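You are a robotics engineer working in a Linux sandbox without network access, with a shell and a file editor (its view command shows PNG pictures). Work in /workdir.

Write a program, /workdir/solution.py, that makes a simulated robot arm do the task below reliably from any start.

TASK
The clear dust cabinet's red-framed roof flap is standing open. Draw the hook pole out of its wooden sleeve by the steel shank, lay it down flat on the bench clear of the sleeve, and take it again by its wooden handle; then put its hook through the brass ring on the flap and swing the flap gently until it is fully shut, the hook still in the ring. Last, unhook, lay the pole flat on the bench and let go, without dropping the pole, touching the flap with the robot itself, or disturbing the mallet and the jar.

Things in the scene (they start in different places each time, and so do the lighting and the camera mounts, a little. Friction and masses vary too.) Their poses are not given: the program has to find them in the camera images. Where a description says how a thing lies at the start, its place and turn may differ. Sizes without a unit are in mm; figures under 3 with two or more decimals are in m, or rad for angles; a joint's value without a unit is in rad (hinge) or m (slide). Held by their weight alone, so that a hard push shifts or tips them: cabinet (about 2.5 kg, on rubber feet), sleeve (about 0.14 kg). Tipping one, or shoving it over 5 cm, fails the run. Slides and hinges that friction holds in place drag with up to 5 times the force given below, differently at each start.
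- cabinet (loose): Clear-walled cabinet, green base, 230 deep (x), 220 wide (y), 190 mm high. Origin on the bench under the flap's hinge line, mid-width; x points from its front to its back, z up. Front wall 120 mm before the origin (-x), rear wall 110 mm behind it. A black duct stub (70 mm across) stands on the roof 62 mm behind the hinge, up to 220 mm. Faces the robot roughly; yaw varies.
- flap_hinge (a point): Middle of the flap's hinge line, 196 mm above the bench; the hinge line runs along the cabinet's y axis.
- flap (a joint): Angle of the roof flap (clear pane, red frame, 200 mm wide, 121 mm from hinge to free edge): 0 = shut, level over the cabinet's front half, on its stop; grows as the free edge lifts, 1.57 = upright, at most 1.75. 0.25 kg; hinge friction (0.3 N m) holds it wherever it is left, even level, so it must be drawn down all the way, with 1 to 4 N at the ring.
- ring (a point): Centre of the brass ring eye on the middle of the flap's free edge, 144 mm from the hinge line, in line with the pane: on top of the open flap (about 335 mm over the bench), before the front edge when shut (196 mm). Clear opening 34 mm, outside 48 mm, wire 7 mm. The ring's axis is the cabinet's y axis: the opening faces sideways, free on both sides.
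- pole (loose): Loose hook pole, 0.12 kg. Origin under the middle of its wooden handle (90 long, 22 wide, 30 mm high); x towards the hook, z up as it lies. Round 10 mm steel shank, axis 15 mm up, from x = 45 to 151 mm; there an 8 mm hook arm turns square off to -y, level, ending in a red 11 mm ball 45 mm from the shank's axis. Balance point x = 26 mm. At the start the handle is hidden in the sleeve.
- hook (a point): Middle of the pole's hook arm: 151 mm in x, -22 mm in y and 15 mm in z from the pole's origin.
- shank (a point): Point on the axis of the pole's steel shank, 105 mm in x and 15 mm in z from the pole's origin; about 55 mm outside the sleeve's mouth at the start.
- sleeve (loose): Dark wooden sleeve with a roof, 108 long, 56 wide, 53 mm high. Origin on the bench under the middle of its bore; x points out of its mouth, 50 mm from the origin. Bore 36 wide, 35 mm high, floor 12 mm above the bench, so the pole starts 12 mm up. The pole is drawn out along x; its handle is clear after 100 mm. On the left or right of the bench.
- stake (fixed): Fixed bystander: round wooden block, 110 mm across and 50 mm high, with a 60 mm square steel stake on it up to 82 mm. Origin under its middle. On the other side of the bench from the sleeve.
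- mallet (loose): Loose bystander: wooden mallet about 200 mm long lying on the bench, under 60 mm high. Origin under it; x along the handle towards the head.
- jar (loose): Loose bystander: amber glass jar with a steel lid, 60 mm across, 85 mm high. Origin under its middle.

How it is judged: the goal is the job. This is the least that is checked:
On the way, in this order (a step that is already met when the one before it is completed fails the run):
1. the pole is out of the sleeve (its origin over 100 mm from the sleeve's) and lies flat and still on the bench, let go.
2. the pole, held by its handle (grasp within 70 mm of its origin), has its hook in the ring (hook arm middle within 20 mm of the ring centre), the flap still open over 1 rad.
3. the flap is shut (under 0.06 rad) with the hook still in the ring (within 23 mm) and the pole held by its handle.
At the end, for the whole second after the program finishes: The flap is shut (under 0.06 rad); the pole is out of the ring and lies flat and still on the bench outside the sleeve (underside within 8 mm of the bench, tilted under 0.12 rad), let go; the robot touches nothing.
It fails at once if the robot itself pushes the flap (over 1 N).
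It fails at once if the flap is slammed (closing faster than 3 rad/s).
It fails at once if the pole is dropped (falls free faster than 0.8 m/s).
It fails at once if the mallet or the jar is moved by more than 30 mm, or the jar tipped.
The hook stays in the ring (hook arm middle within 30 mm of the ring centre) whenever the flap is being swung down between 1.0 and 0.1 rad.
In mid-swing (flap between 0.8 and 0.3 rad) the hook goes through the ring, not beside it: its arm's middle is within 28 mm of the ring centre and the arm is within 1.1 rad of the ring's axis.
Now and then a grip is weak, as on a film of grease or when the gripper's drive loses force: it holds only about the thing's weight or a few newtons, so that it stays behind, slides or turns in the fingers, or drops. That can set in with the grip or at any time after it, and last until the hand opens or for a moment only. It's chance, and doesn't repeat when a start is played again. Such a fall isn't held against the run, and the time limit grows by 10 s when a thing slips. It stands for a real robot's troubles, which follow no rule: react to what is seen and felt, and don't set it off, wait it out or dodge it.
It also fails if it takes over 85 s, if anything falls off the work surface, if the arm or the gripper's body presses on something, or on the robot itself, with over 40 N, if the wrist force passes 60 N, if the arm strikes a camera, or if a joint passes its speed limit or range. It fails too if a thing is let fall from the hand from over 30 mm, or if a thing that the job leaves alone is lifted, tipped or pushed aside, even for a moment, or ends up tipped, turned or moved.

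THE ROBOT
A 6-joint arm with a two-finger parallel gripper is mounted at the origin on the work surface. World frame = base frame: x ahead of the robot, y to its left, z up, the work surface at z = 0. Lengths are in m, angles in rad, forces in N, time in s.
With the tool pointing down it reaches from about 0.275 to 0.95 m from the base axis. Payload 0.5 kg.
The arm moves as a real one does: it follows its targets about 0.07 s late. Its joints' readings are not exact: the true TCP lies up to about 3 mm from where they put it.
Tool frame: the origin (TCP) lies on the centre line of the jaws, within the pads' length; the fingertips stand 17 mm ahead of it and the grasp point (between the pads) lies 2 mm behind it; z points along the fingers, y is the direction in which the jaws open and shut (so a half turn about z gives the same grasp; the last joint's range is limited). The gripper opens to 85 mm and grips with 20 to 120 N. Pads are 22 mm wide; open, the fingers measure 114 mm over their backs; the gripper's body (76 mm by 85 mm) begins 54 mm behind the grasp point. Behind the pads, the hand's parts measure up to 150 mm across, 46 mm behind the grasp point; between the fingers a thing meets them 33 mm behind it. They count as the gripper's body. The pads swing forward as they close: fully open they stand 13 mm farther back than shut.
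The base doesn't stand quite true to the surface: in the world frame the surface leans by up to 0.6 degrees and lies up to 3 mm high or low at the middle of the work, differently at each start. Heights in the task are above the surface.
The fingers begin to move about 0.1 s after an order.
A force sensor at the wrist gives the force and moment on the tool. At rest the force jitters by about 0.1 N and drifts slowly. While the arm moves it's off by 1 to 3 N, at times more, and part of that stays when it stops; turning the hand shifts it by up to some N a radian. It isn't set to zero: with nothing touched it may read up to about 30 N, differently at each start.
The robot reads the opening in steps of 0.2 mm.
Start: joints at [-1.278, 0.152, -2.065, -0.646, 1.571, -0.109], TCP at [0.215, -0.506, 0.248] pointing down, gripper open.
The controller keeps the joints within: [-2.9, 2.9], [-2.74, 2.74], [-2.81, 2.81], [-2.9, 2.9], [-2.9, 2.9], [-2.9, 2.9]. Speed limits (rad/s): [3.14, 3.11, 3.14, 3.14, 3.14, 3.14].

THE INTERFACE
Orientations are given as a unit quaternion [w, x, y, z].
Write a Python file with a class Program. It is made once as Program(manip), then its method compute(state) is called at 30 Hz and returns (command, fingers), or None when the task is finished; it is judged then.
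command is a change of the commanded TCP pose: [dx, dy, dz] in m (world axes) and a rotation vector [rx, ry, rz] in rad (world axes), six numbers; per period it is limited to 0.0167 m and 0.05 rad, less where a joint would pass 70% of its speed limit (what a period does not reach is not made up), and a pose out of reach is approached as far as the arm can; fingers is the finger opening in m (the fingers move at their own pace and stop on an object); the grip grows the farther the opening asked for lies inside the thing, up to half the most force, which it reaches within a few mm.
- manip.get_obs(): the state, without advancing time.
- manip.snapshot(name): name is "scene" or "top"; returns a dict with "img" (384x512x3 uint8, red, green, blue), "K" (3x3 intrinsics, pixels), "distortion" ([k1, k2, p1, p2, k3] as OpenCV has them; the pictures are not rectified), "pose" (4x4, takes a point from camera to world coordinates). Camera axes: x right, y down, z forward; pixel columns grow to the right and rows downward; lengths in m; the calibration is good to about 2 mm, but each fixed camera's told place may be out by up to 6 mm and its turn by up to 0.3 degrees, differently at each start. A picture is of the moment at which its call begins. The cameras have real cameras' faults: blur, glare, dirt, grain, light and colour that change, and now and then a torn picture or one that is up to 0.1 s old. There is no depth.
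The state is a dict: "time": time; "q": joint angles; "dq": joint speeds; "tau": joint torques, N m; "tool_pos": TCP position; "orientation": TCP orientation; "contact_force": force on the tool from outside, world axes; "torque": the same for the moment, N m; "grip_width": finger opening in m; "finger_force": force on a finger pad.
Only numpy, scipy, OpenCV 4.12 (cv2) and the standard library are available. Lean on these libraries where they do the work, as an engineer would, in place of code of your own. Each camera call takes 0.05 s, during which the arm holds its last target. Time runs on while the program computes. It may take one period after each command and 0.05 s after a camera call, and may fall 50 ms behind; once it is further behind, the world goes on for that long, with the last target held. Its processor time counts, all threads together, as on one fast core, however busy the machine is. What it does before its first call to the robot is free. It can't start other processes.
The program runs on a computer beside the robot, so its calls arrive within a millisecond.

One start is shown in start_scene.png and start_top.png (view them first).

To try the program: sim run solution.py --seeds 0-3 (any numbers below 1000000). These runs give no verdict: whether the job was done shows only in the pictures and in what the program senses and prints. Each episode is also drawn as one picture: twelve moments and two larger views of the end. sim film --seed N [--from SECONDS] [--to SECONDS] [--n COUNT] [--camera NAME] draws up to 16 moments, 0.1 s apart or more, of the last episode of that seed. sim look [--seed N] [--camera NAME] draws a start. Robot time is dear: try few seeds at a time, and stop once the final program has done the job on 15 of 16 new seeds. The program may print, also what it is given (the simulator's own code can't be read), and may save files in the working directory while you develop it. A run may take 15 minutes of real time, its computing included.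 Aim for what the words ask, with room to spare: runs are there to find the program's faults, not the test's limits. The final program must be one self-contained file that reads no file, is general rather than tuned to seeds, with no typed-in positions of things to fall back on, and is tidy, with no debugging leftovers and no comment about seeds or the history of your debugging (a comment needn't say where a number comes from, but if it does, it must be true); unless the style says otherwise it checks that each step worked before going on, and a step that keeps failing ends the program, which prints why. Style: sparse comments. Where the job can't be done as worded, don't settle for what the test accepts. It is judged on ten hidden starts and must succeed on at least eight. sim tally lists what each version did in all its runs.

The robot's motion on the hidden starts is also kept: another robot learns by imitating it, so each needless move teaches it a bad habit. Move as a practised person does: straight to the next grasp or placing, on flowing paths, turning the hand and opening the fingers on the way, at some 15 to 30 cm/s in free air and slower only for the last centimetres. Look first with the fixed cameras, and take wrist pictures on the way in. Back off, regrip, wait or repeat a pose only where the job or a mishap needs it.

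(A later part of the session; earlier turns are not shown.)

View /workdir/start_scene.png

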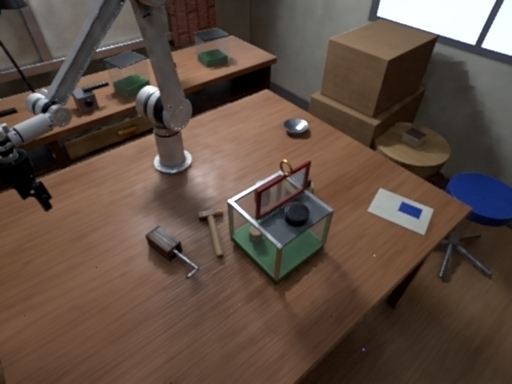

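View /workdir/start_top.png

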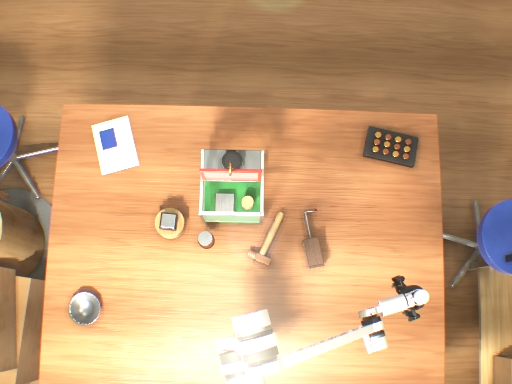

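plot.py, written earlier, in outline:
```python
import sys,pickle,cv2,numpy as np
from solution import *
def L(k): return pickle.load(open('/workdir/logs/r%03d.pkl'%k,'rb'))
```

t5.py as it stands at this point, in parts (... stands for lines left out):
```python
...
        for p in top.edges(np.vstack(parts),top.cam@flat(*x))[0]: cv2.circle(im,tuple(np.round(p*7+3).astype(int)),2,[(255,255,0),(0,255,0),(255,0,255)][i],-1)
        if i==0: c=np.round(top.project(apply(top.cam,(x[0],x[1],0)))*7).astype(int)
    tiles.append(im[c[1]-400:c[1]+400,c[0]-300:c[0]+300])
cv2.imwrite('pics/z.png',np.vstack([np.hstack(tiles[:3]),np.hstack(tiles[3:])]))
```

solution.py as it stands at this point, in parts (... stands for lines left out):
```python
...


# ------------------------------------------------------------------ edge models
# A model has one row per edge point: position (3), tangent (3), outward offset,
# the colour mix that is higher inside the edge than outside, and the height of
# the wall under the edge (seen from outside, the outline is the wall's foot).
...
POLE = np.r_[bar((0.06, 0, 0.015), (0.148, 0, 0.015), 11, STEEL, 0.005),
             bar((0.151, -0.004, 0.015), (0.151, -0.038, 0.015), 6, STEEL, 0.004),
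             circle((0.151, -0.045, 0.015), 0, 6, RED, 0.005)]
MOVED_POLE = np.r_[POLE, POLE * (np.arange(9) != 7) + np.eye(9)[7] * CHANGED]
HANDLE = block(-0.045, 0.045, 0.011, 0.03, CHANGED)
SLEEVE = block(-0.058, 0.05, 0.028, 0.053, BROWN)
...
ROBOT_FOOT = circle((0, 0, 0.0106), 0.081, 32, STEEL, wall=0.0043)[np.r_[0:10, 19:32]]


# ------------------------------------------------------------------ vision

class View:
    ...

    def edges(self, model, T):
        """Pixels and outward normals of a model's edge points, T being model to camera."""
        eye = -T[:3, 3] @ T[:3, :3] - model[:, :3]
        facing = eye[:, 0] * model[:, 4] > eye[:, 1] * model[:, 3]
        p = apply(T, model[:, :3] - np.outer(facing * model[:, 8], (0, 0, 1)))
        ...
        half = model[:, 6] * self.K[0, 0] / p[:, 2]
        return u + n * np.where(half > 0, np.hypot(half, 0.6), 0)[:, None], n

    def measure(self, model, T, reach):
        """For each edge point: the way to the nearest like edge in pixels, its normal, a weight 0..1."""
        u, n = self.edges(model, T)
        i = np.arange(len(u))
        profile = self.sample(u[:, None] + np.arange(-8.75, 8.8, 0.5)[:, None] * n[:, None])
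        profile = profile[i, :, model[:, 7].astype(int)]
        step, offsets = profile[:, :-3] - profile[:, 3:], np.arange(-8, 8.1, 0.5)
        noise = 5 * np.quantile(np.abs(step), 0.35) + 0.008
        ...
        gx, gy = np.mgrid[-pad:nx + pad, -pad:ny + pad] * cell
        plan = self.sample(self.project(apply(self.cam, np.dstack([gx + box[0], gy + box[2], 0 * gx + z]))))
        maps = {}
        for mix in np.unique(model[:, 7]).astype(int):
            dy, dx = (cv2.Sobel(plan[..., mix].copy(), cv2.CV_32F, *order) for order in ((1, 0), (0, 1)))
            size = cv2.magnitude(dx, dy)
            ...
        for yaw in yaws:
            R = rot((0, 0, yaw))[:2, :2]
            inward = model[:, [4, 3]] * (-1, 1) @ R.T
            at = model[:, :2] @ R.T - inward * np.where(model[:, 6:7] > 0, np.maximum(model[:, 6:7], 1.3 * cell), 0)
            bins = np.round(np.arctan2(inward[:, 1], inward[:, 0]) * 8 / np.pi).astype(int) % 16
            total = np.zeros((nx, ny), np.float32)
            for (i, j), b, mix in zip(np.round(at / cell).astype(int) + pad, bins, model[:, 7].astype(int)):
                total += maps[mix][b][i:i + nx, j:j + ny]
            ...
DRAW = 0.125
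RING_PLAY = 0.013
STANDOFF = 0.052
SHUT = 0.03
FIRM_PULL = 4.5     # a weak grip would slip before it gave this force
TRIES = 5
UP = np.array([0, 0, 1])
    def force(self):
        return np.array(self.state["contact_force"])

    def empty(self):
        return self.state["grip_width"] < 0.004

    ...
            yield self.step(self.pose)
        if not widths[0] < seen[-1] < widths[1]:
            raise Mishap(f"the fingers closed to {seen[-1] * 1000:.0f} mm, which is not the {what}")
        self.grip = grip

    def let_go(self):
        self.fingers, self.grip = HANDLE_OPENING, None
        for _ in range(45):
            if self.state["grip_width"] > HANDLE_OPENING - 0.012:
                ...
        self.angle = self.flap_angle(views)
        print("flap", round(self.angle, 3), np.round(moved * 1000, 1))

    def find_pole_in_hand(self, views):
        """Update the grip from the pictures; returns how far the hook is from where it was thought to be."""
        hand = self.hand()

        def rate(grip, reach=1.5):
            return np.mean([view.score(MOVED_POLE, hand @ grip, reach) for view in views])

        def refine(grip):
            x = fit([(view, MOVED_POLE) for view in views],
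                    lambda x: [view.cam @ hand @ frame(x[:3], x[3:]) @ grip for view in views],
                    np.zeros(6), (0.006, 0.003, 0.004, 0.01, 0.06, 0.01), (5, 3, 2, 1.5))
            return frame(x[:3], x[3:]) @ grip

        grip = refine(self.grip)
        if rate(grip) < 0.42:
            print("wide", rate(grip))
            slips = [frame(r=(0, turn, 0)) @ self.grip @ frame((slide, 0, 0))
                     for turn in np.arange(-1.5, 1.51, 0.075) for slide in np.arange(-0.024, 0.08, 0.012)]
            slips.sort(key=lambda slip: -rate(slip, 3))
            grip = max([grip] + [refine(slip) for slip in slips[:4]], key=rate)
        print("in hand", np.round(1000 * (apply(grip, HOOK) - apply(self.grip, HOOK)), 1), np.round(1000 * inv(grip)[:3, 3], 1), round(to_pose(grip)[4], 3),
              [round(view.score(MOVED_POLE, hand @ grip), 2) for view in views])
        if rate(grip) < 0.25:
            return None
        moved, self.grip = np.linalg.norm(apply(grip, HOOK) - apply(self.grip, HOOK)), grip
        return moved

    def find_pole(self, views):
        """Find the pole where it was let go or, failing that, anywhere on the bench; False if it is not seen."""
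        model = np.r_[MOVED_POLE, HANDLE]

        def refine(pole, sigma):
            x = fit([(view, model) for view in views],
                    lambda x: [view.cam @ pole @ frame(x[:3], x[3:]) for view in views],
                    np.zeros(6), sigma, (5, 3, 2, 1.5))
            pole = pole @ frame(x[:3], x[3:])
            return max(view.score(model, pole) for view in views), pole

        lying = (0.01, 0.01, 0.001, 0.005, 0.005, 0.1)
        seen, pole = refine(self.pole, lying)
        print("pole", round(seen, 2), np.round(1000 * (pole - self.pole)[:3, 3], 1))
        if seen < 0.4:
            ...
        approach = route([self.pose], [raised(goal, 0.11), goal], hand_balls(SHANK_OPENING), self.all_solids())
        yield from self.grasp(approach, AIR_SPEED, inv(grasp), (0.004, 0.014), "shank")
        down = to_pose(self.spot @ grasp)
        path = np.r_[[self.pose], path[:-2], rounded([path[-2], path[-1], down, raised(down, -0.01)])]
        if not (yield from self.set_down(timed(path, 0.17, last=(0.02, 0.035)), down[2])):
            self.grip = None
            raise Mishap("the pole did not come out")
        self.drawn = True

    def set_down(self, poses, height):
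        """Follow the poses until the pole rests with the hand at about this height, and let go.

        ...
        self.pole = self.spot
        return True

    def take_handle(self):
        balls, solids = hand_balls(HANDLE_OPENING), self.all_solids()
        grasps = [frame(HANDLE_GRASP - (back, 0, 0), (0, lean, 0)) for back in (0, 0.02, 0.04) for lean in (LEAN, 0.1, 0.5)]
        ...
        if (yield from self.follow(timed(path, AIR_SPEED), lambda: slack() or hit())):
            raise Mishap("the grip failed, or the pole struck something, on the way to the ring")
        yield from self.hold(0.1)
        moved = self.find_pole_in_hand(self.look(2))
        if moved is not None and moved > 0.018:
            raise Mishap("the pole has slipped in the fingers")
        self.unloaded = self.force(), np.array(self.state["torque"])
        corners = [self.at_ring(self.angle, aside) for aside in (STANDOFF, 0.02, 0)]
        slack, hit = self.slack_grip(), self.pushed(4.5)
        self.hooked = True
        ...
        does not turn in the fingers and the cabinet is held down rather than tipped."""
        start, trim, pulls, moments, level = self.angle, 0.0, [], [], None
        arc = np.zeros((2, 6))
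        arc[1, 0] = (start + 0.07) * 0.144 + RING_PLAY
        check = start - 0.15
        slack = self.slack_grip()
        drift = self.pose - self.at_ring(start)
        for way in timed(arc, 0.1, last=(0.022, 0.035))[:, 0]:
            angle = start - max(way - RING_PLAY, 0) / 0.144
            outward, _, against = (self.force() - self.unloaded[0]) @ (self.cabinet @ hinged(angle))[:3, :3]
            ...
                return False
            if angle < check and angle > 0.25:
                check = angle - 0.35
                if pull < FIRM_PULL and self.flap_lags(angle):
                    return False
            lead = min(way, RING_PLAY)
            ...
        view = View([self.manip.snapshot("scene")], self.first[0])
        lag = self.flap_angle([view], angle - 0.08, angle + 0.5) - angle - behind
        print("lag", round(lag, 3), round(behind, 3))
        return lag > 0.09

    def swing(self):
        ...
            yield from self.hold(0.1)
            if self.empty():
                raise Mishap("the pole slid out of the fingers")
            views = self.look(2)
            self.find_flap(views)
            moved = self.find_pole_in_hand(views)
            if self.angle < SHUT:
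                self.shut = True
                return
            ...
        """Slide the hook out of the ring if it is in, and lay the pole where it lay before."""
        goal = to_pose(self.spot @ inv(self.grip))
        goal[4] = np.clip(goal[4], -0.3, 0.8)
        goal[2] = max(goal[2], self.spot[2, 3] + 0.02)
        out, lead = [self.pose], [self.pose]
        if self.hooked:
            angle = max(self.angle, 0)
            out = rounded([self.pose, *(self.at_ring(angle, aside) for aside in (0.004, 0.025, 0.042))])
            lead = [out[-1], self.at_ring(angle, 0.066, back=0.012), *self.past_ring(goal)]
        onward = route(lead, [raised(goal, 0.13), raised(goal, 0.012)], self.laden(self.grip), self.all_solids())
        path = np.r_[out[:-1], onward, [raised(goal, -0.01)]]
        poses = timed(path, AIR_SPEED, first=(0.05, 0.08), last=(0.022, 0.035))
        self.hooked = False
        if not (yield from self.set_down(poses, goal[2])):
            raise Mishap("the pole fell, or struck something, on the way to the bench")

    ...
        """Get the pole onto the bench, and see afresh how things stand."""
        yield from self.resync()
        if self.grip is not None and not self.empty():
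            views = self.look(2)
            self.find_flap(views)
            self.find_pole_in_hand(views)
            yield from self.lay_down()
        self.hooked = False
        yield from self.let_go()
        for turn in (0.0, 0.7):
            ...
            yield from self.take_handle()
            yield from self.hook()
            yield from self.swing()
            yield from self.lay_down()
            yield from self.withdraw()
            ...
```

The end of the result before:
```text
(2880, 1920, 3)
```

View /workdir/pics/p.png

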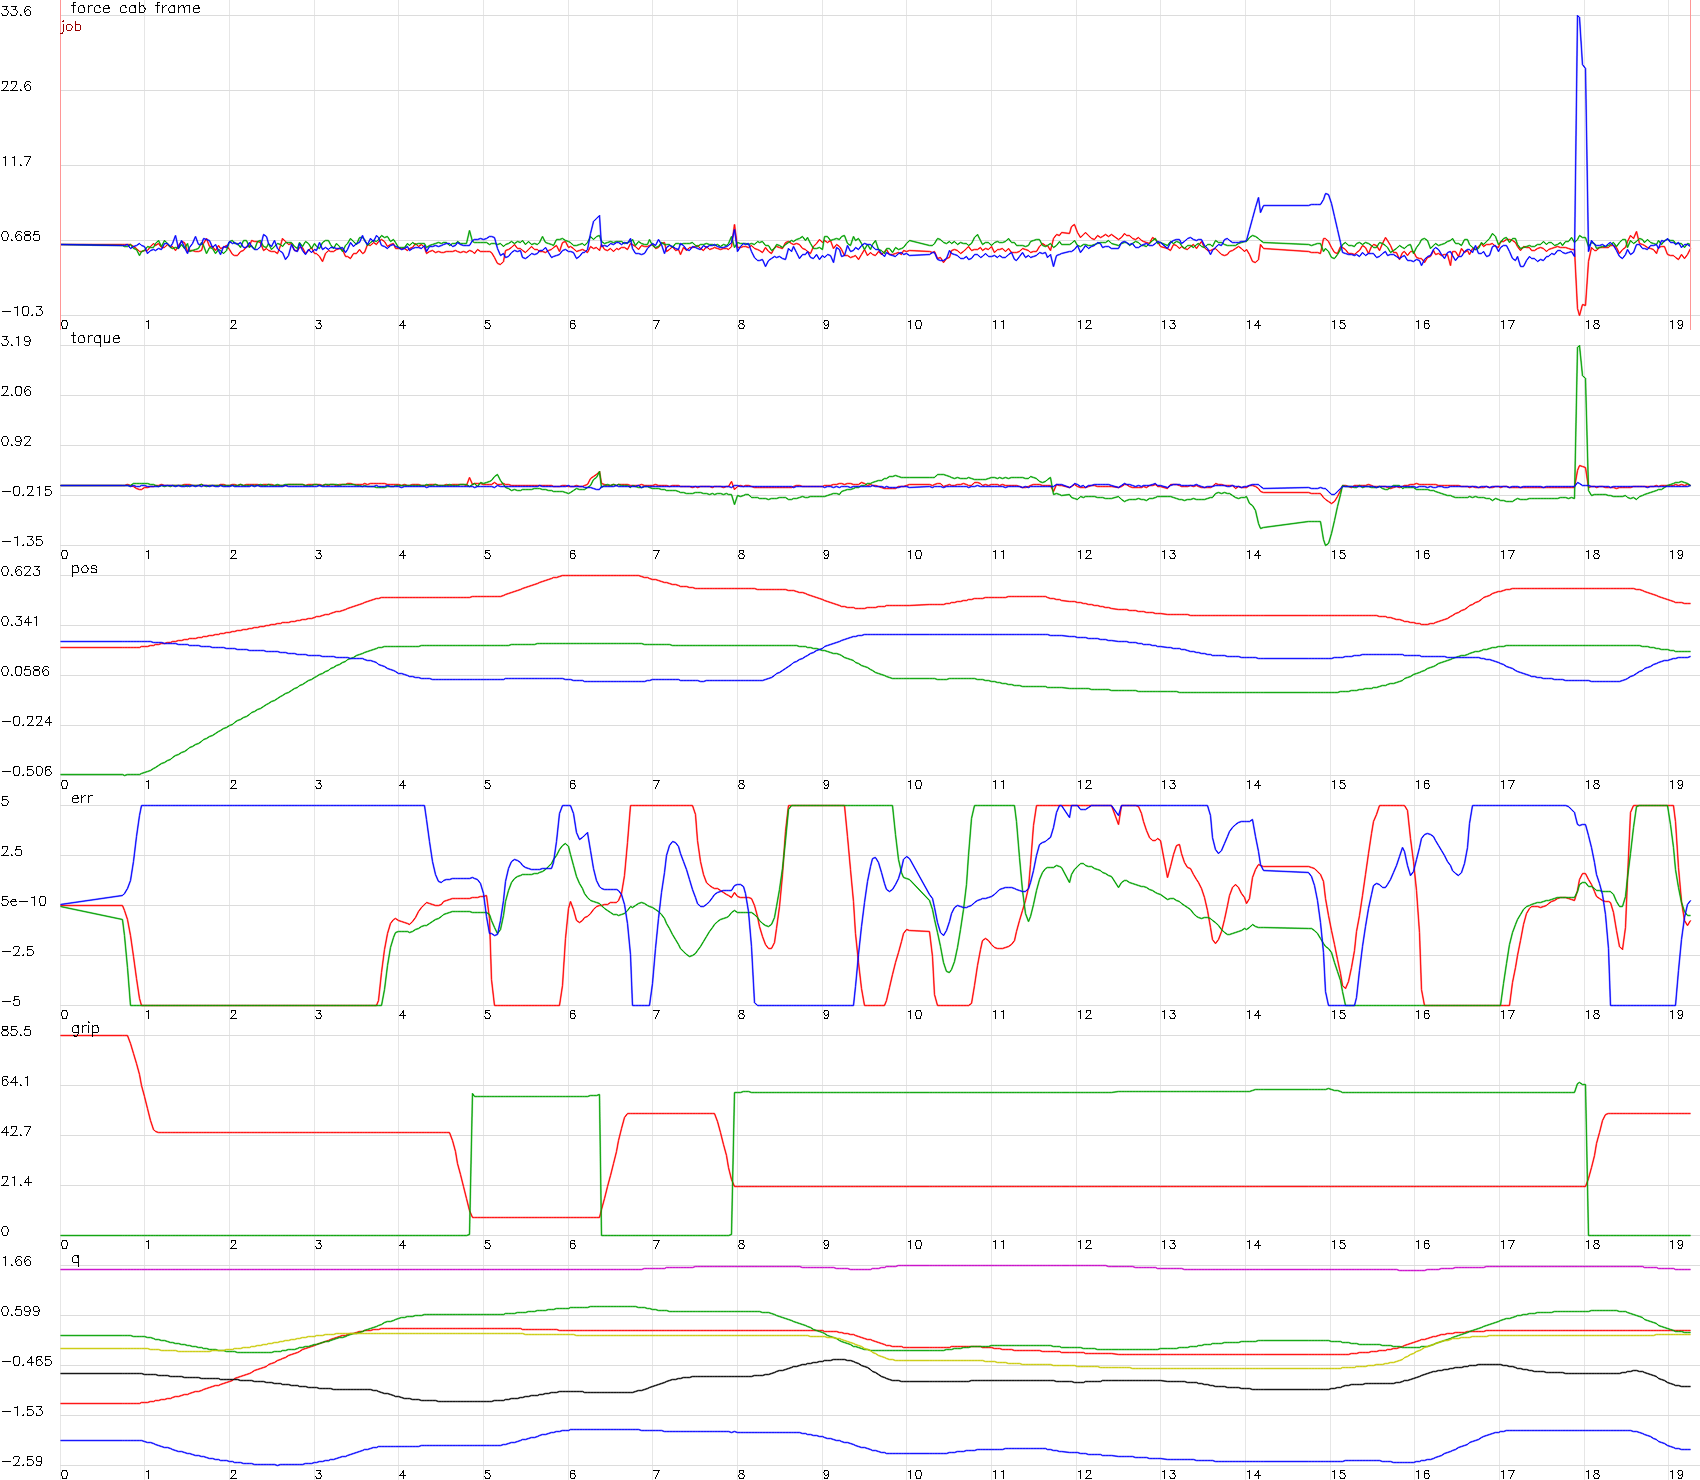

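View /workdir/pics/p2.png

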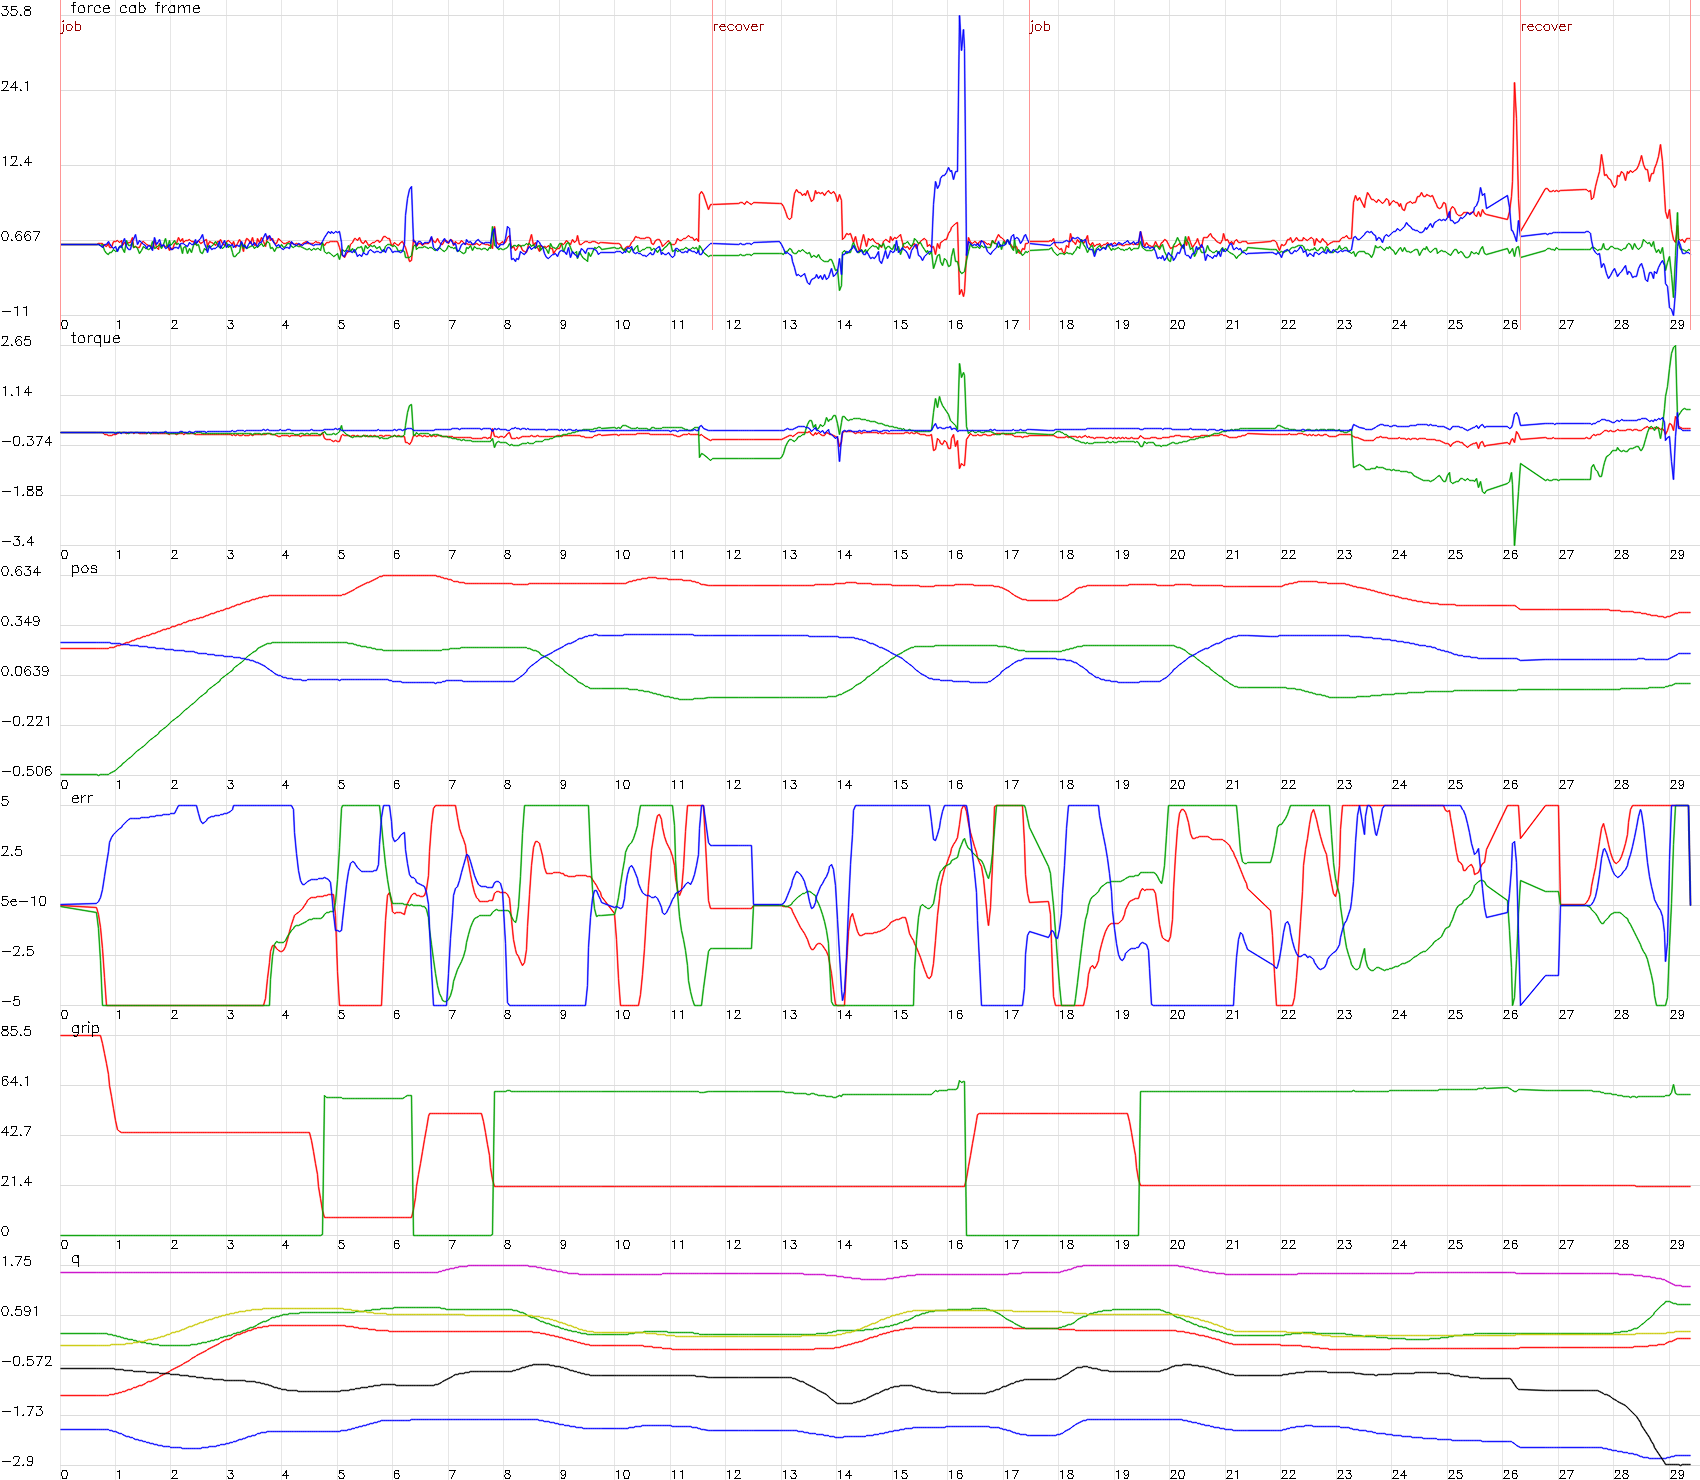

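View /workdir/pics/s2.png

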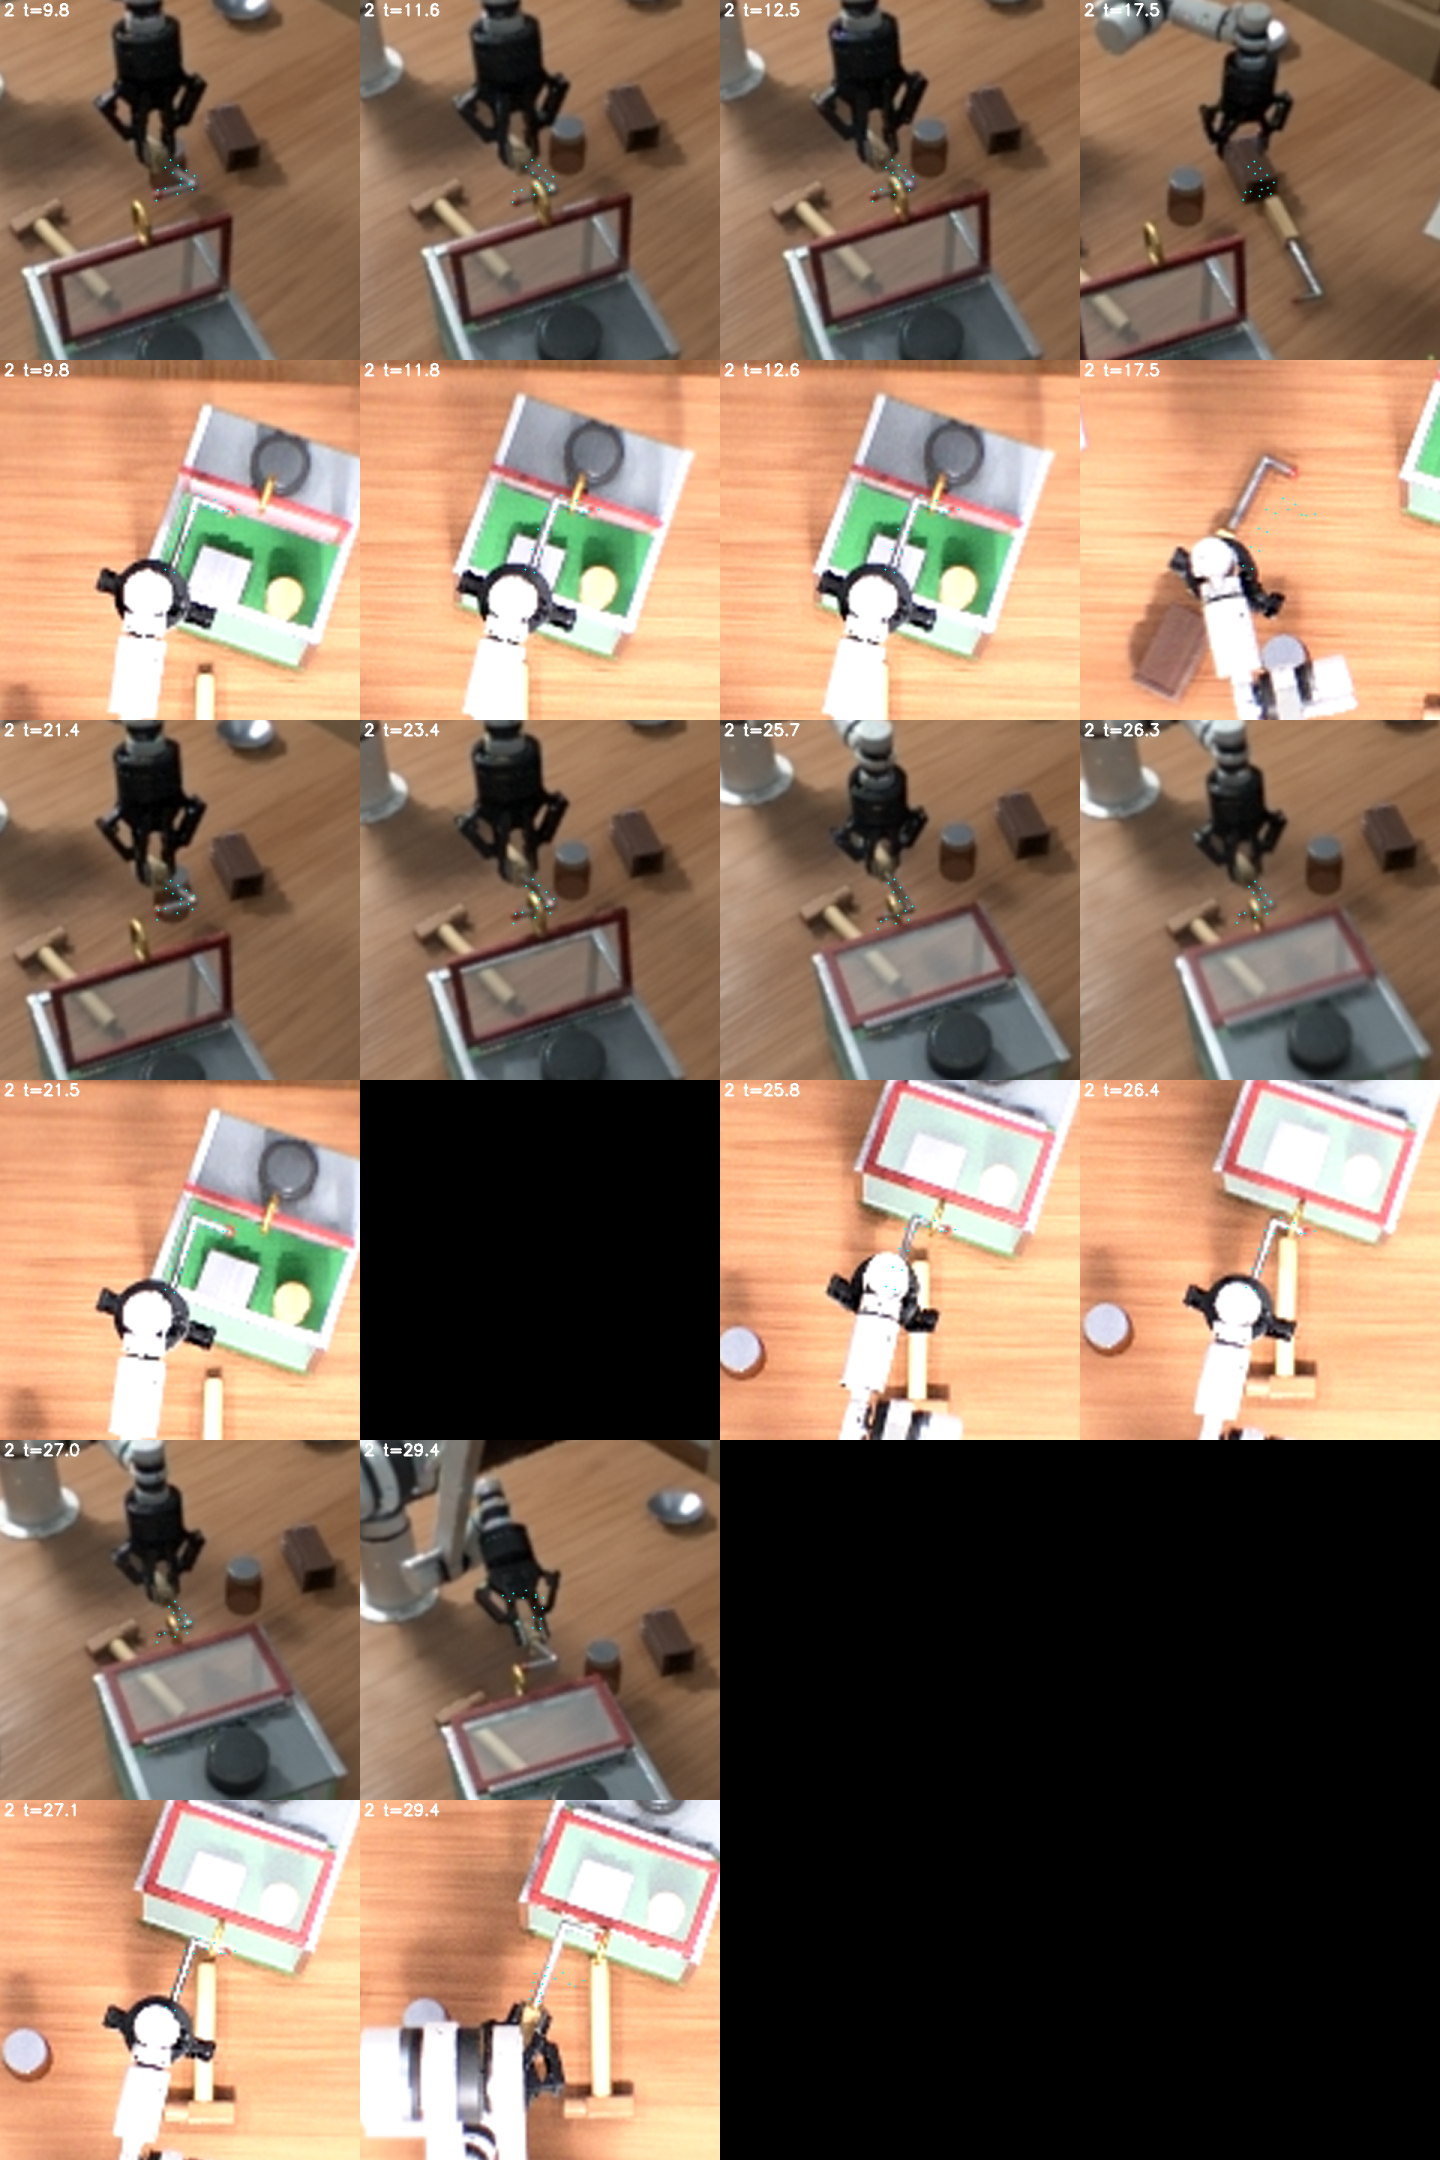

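```bash
cd /workdir; python3 - <<'E'
s=open('solution.py').read()
def rep(a,b):
    global s
    assert s.count(a)==1,(a,s.count(a)); s=s.replace(a,b)
def between(a,b,new):
    global s
    i=s.index(a); j=s.index(b,i); s=s[:i]+new+s[j:]
between("# A model has one row","CABINET = ",'''# A model has one row per edge point: position (3), tangent (3), the colour mix that is higher
# inside the edge than outside, the radius of a round bar, the half width and half thickness of a
# flat one, and the height of the wall under the edge (from outside, the outline is its foot).

STEEL, RED, DARK, PALE, BRASS, BROWN, CHANGED = range(7)
MIXES = np.float32([[0.35, 0, 1], [-0.5, 1, 0], [-1, 0, 0], [1, -1, 0.5], [0, -0.5, -1], [-0.15, 1, 1]])


def rows(points, tangents, mix, radius=0.0, section=(0.0, 0.0), wall=0.0):
    return np.c_[points, np.broadcast_to(tangents, points.shape), np.tile([mix, radius, *section, wall], (len(points), 1))]


def edge(a, b, n, mix, **shape):
    a, b = np.array(a, float), np.array(b, float)
    return rows(a + (np.arange(n)[:, None] + 0.5) / n * (b - a), (b - a) / np.linalg.norm(b - a), mix, **shape)


def bar(a, b, n, mix, **shape):
    return np.r_[edge(a, b, n, mix, **shape), edge(b, a, n, mix, **shape)]


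def block(x0, x1, half, height, mix):
    c = [(x0, -half, height), (x1, -half, height), (x1, half, height), (x0, half, height)]
    return np.vstack([edge(c[i - 1], c[i], (4, 9)[i % 2], mix, wall=height) for i in range(4)])


def circle(centre, r, n, mix, axes=((1, 0, 0), (0, 1, 0)), **shape):
    a = np.arange(n) * 2 * np.pi / n
    return rows(centre + r * np.c_[np.cos(a), np.sin(a)] @ axes, np.c_[-np.sin(a), np.cos(a)] @ axes, mix, **shape)


def pole_model(mix, tip, z=0.015):
    return [bar((0.06, 0, z), (0.148, 0, z), 11, mix, radius=0.005),
            np.r_[bar((0.151, -0.004, z), (0.151, -0.038, z), 6, mix, radius=0.004),
                  circle((0.151, -0.045, z), 0, 6, tip, radius=0.005)]]


''')
between("CABINET = ","# ------------------------------------------------------------------ vision",'''CABINET = np.r_[bar((-0.115, 0.104, 0.188), (0.105, 0.104, 0.188), 11, STEEL, radius=0.0064),
                bar((-0.115, -0.104, 0.188), (0.105, -0.104, 0.188), 11, STEEL, radius=0.0064),
                bar((-0.115, -0.1, 0.188), (-0.115, 0.1, 0.188), 10, STEEL, radius=0.0064),
                edge((0.109, -0.1, 0.189), (0.109, 0.1, 0.189), 10, STEEL),
                circle((0.062, 0, 0.22), 0.034, 16, DARK, wall=0.03)]
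FLAP = np.r_[bar((-0.114, -0.095, 0), (-0.114, 0.095, 0), 16, RED, section=(0.006, 0.003)),
             bar((-0.11, 0.094, 0), (-0.014, 0.094, 0), 8, RED, section=(0.006, 0.003)),
             bar((-0.11, -0.094, 0), (-0.014, -0.094, 0), 8, RED, section=(0.006, 0.003)),
             circle(RING, 0.0205, 12, BRASS, ((1, 0, 0), (0, 0, 1)), radius=0.0045),
             circle(RING, 0.0205, 12, BRASS, ((1, 0, 0), (0, 0, -1)), radius=0.0045)]
SHEATHED = [block(-0.058, 0.05, 0.028, 0.053, BROWN), *pole_model(STEEL, RED, 0.015 + SLEEVE_FLOOR)]
POLE = np.vstack(pole_model(STEEL, RED) + pole_model(CHANGED, CHANGED))
HANDLE = block(-0.045, 0.045, 0.011, 0.03, PALE)
JAR = circle((0, 0, 0.085), 0.028, 20, STEEL)
STAKE = circle((0, 0, 0.05), 0.055, 32, PALE, wall=0.05)
MALLET = bar((-0.075, 0, 0.015), (0.075, 0, 0.015), 14, PALE, radius=0.012)
ROBOT_FOOT = circle((0, 0, 0.0106), 0.081, 32, STEEL, wall=0.0043)[np.r_[0:10, 19:32]]


''')
between("        eye = -T[:3, 3]","    def measure",'''        radius, width, thickness, wall = model[:, 7:].T
        across = np.cross(-T[:3, 3] @ T[:3, :3] - model[:, :3], model[:, 3:6])
        p = apply(T, model[:, :3] - np.outer(wall * (across[:, 2] > 0), (0, 0, 1)))
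        u = self.project(p)
        t = self.project(p + 1e-3 * model[:, 3:6] @ T[:3, :3].T) - u
        n = t[:, ::-1] * (-1, 1) / (np.hypot(*t.T)[:, None] + 1e-9)
        upright = np.abs(across[:, 2]) / np.linalg.norm(across, axis=1)
        half = (radius + np.hypot(width * np.sqrt(1 - upright ** 2), thickness * upright)) * self.K[0, 0] / p[:, 2]
        return u + n * np.where(half > 0, np.hypot(half, 0.6), 0)[:, None], n

''')
s=s.replace("model[:, 7].astype(int)","model[:, 6].astype(int)").replace("np.unique(model[:, 7])","np.unique(model[:, 6])")
rep("np.where(model[:, 6:7] > 0, np.maximum(model[:, 6:7], 1.3 * cell), 0)","np.where(model[:, 7:8] > 0, np.maximum(model[:, 7:8], 1.3 * cell), 0)")
s=s.replace("MOVED_POLE","POLE")

between("    def find_pole_in_hand","    def find_pole(",'''    def find_pole_in_hand(self, views):
        """Correct the grip from the pictures; returns how far that moves the hook."""
        hand = self.hand()

        def rate(grip, reach=1.5):
            return np.mean([view.score(POLE, hand @ grip, reach) for view in views])

        def refine(grip):
            x = fit([(view, POLE) for view in views],
                    lambda x: [view.cam @ hand @ frame(x[:3], x[3:]) @ grip for view in views],
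                    np.zeros(6), (0.004, 0.002, 0.003, 0.005, 0.02, 0.005), (4, 3, 2, 1.5))
            return frame(x[:3], x[3:]) @ grip

        grip = refine(self.grip)
        if rate(grip) < 0.36:
            slips = [frame(r=(0, turn, 0)) @ self.grip @ frame((slide, 0, -sink)) for turn, slide, sink in
                     itertools.product(np.arange(-0.32, 0.33, 0.08), (-0.012, 0, 0.012), (0, 0.01, 0.02))]
            slipped = refine(max(slips, key=lambda slip: rate(slip, 3)))
            print("wide", round(rate(grip), 2), round(rate(slipped), 2))
            if rate(slipped) > max(rate(grip) + 0.1, 0.3):
                grip = slipped
            elif rate(grip) < 0.25:
                grip = self.grip
        print("in hand", np.round(1000 * (apply(grip, HOOK) - apply(self.grip, HOOK)), 1),
              [round(view.score(POLE, hand @ grip), 2) for view in views])
        moved, self.grip = np.linalg.norm(apply(grip, HOOK) - apply(self.grip, HOOK)), grip
        return moved

    def infer_slip(self):
        """Turn and slide the pole in the fingers as far as it takes for its hook to be within the ring."""
        flap, hook = inv(self.hand()) @ self.cabinet @ hinged(max(self.angle, 0)), apply(self.grip, HOOK)
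        off = (apply(inv(flap), hook) - RING) * (1, 0, 1)
        excess = max(np.linalg.norm(off) - RING_PLAY - 0.002, 0)
        (x0, _, z0), (x1, _, z1) = hook, hook - flap[:3, :3] @ off * excess / np.linalg.norm(off)
        turn, slide = np.arctan2(z0, x0) - np.arctan2(z1, x1), np.hypot(x1, z1) - np.hypot(x0, z0)
        self.grip = frame(r=(0, turn, 0)) @ self.grip @ frame((slide, 0, 0))
        print("slip", np.round(1000 * off, 1), round(turn, 3), round(1000 * slide, 1))
        return excess

''')
between("    def set_down","    def take_handle",'''    def set_down(self, path, height, speed, first=(0.0, 0.0)):
        """Follow the path, which ends with the hand at about this height, until the pole rests; let go.

        A pole that has turned in the fingers touches early and is pressed level."""
        lifts = []

        def stop():
            if self.pose[2] < height + 0.008:
                lifts.append(self.force()[2])
            return (self.empty() or np.linalg.norm(self.force() - self.unloaded[0]) > 18
                    or (self.pose[2] < height + 0.003 and lifts[-1] > np.mean(lifts[:5]) + 2.5))

        end = np.r_[path[-1, :2], height - 0.008, path[-1, 3:]]
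        rests = yield from self.follow(timed(np.r_[path, [end]], speed, first, (0.016, 0.016)), stop)
        print("down", rests, round(1000 * (self.pose[2] - height), 1))
        if self.empty() or np.hypot(*(self.pose - end)[:2]) > 0.01 or self.pose[2] > height + 0.03:
            return False
        self.fingers = HANDLE_OPENING
        yield self.step(raised(self.pose, 0.001))
        yield from self.let_go()
        self.pole = self.spot
        return True

''')
rep('''        path = np.r_[[self.pose], path[:-2], rounded([path[-2], path[-1], down, raised(down, -0.01)])]
        if not (yield from self.set_down(timed(path, 0.17, last=(0.02, 0.035)), down[2])):''','''        path = np.r_[[self.pose], path[:-2], rounded([path[-2], path[-1], raised(down, 0.004)])]
        if not (yield from self.set_down(path, down[2], 0.17)):''')
rep('''        self.grip = grip

    def let_go''','''        self.grip = grip
        self.tare()

    def let_go''')
rep('''    def empty(self):''','''    def tare(self):
        self.unloaded = self.force(), np.array(self.state["torque"])

    def empty(self):''')
rep('''        moved = self.find_pole_in_hand(self.look(2))
        if moved is not None and moved > 0.018:
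            raise Mishap("the pole has slipped in the fingers")
        self.unloaded = self.force(), np.array(self.state["torque"])
''','''        if self.find_pole_in_hand(self.look(2)) > 0.016:
            raise Mishap("the pole has slipped in the fingers")
        yield self.step(self.pose)
        self.tare()
''')
rep("(start + 0.07) * 0.144","(start + 0.1) * 0.144")
rep("last=(0.022, 0.035))[:, 0]","last=(0.022, 0.03))[:, 0]")
rep("check = start - 0.15","check = start - 0.2")
rep("if pull < FIRM_PULL and","if np.mean(pulls[-3:]) < FIRM_PULL and")
rep("return lag > 0.09","return lag > 0.12")
rep('''            views = self.look(2)
            self.find_flap(views)
            moved = self.find_pole_in_hand(views)
            if self.angle < SHUT:
                self.shut = True
                return
            if self.angle > before - 0.01 or self.state["finger_force"] < 15 or (not finished and (moved or 0) > 0.012):
''','''            self.find_flap(self.look(2))
            self.shut = self.angle < SHUT
            if self.shut:
                self.angle = 0.0
            slip = self.infer_slip()
            if self.shut:
                return
            if self.angle > before - 0.005 or self.state["finger_force"] < 15 or (not finished and slip > 0.01):
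''')
rep('''        goal[2] = max(goal[2], self.spot[2, 3] + 0.02)
        out, lead = [self.pose], [self.pose]
''','''        goal[2] = apply(self.spot, HANDLE_GRASP)[2]
        out, lead = np.array([self.pose]), [self.pose]
''')
rep("(0.004, 0.025, 0.042)","(0, 0.006, 0.025, 0.042)")
rep('''        path = np.r_[out[:-1], onward, [raised(goal, -0.01)]]
        poses = timed(path, AIR_SPEED, first=(0.05, 0.08), last=(0.022, 0.035))
        self.hooked = False
        if not (yield from self.set_down(poses, goal[2])):''','''        self.hooked = False
        if not (yield from self.set_down(np.r_[out[:-1], onward], goal[2], AIR_SPEED, (0.05, 0.08))):''')
rep('''            views = self.look(2)
            self.find_flap(views)
            self.find_pole_in_hand(views)
            yield from self.lay_down()''','''            yield from self.lay_down()''')
rep("SHUT = 0.03\n","SHUT = 0.035\n")
open('solution.py','w').write(s)
E
sed -i "s/POLE\[::3\]/POLE[:40:3]/" shots.py
cat > t8.py <<'E'
import sys
from plot import *
import solution
np.set_printoptions(precision=3,suppress=True,linewidth=200)
def groups(d):
    last=-9; G=[]
    for n,s,st in d['shots']:
        if st['time']-last>.12: G.append({'st':st})
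        last=st['time']; G[-1].setdefault(n,[]).append(s)
    return G
def prog(k):
    d=L(k); G=groups(d); p=Program(None); p.survey([View(G[0][n]) for n in('scene','top')]); return p,G
def views(p,g): return [View(g[n],f) for n,f in zip(('scene','top'),p.first)]
if __name__=='__main__':
  tiles=[]
  for k,t in ((0,13.4),(1,14.2),(2,25.7),(3,15.5)):
    p,G=prog(k); g=min((g for g in G if 'top' in g),key=lambda g:abs(g['st']['time']-t)); V=views(p,g)
    print(k,g['st']['time'],p.flap_angle(V),[p.flap_angle([v],-.1,.3) for v in V])
    col=[]
    for v,n in zip(V,('scene','top')):
        im=cv2.undistort(np.mean([s['img'] for s in g[n]],0).astype(np.uint8),v.K,g[n][0]['distortion'])[...,::-1]
        T=v.cam@p.cabinet@hinged(0); c=v.project(apply(T,(-.08,0,0))); f=5.5 if n=='scene' else 7
        im=cv2.warpAffine(im,np.array([[f,0,280-f*c[0]],[0,f,280-f*c[1]]]),(560,560),flags=cv2.INTER_CUBIC)
        for q in v.edges(FLAP,T)[0]: cv2.circle(im,tuple(np.round((q-c)*f+280).astype(int)),1,(255,255,0),-1)
        col.append(im)
    tiles.append(np.vstack(col))
  cv2.imwrite('pics/z.png',np.hstack(tiles))
E
python3 t8.py
```

View /workdir/pics/z.png

```text
sleeve 0.77
0 13.4333 -0.022015624895869307 [np.float64(-0.006252096789961033), np.float64(-0.18030050027105185)]
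sleeve 0.74
1 14.2167 -0.01166210295331852 [np.float64(0.005130361990624492), np.float64(-0.05427939365689598)]
sleeve 0.68
2 25.7 0.0257961159112238 [np.float64(0.03512027097274291), np.float64(-0.09341558132908517)]
sleeve 0.59
3 15.2333 -0.04316707774305089 [np.float64(-0.056489723939296105), np.float64(-0.08305857958838929)]
```

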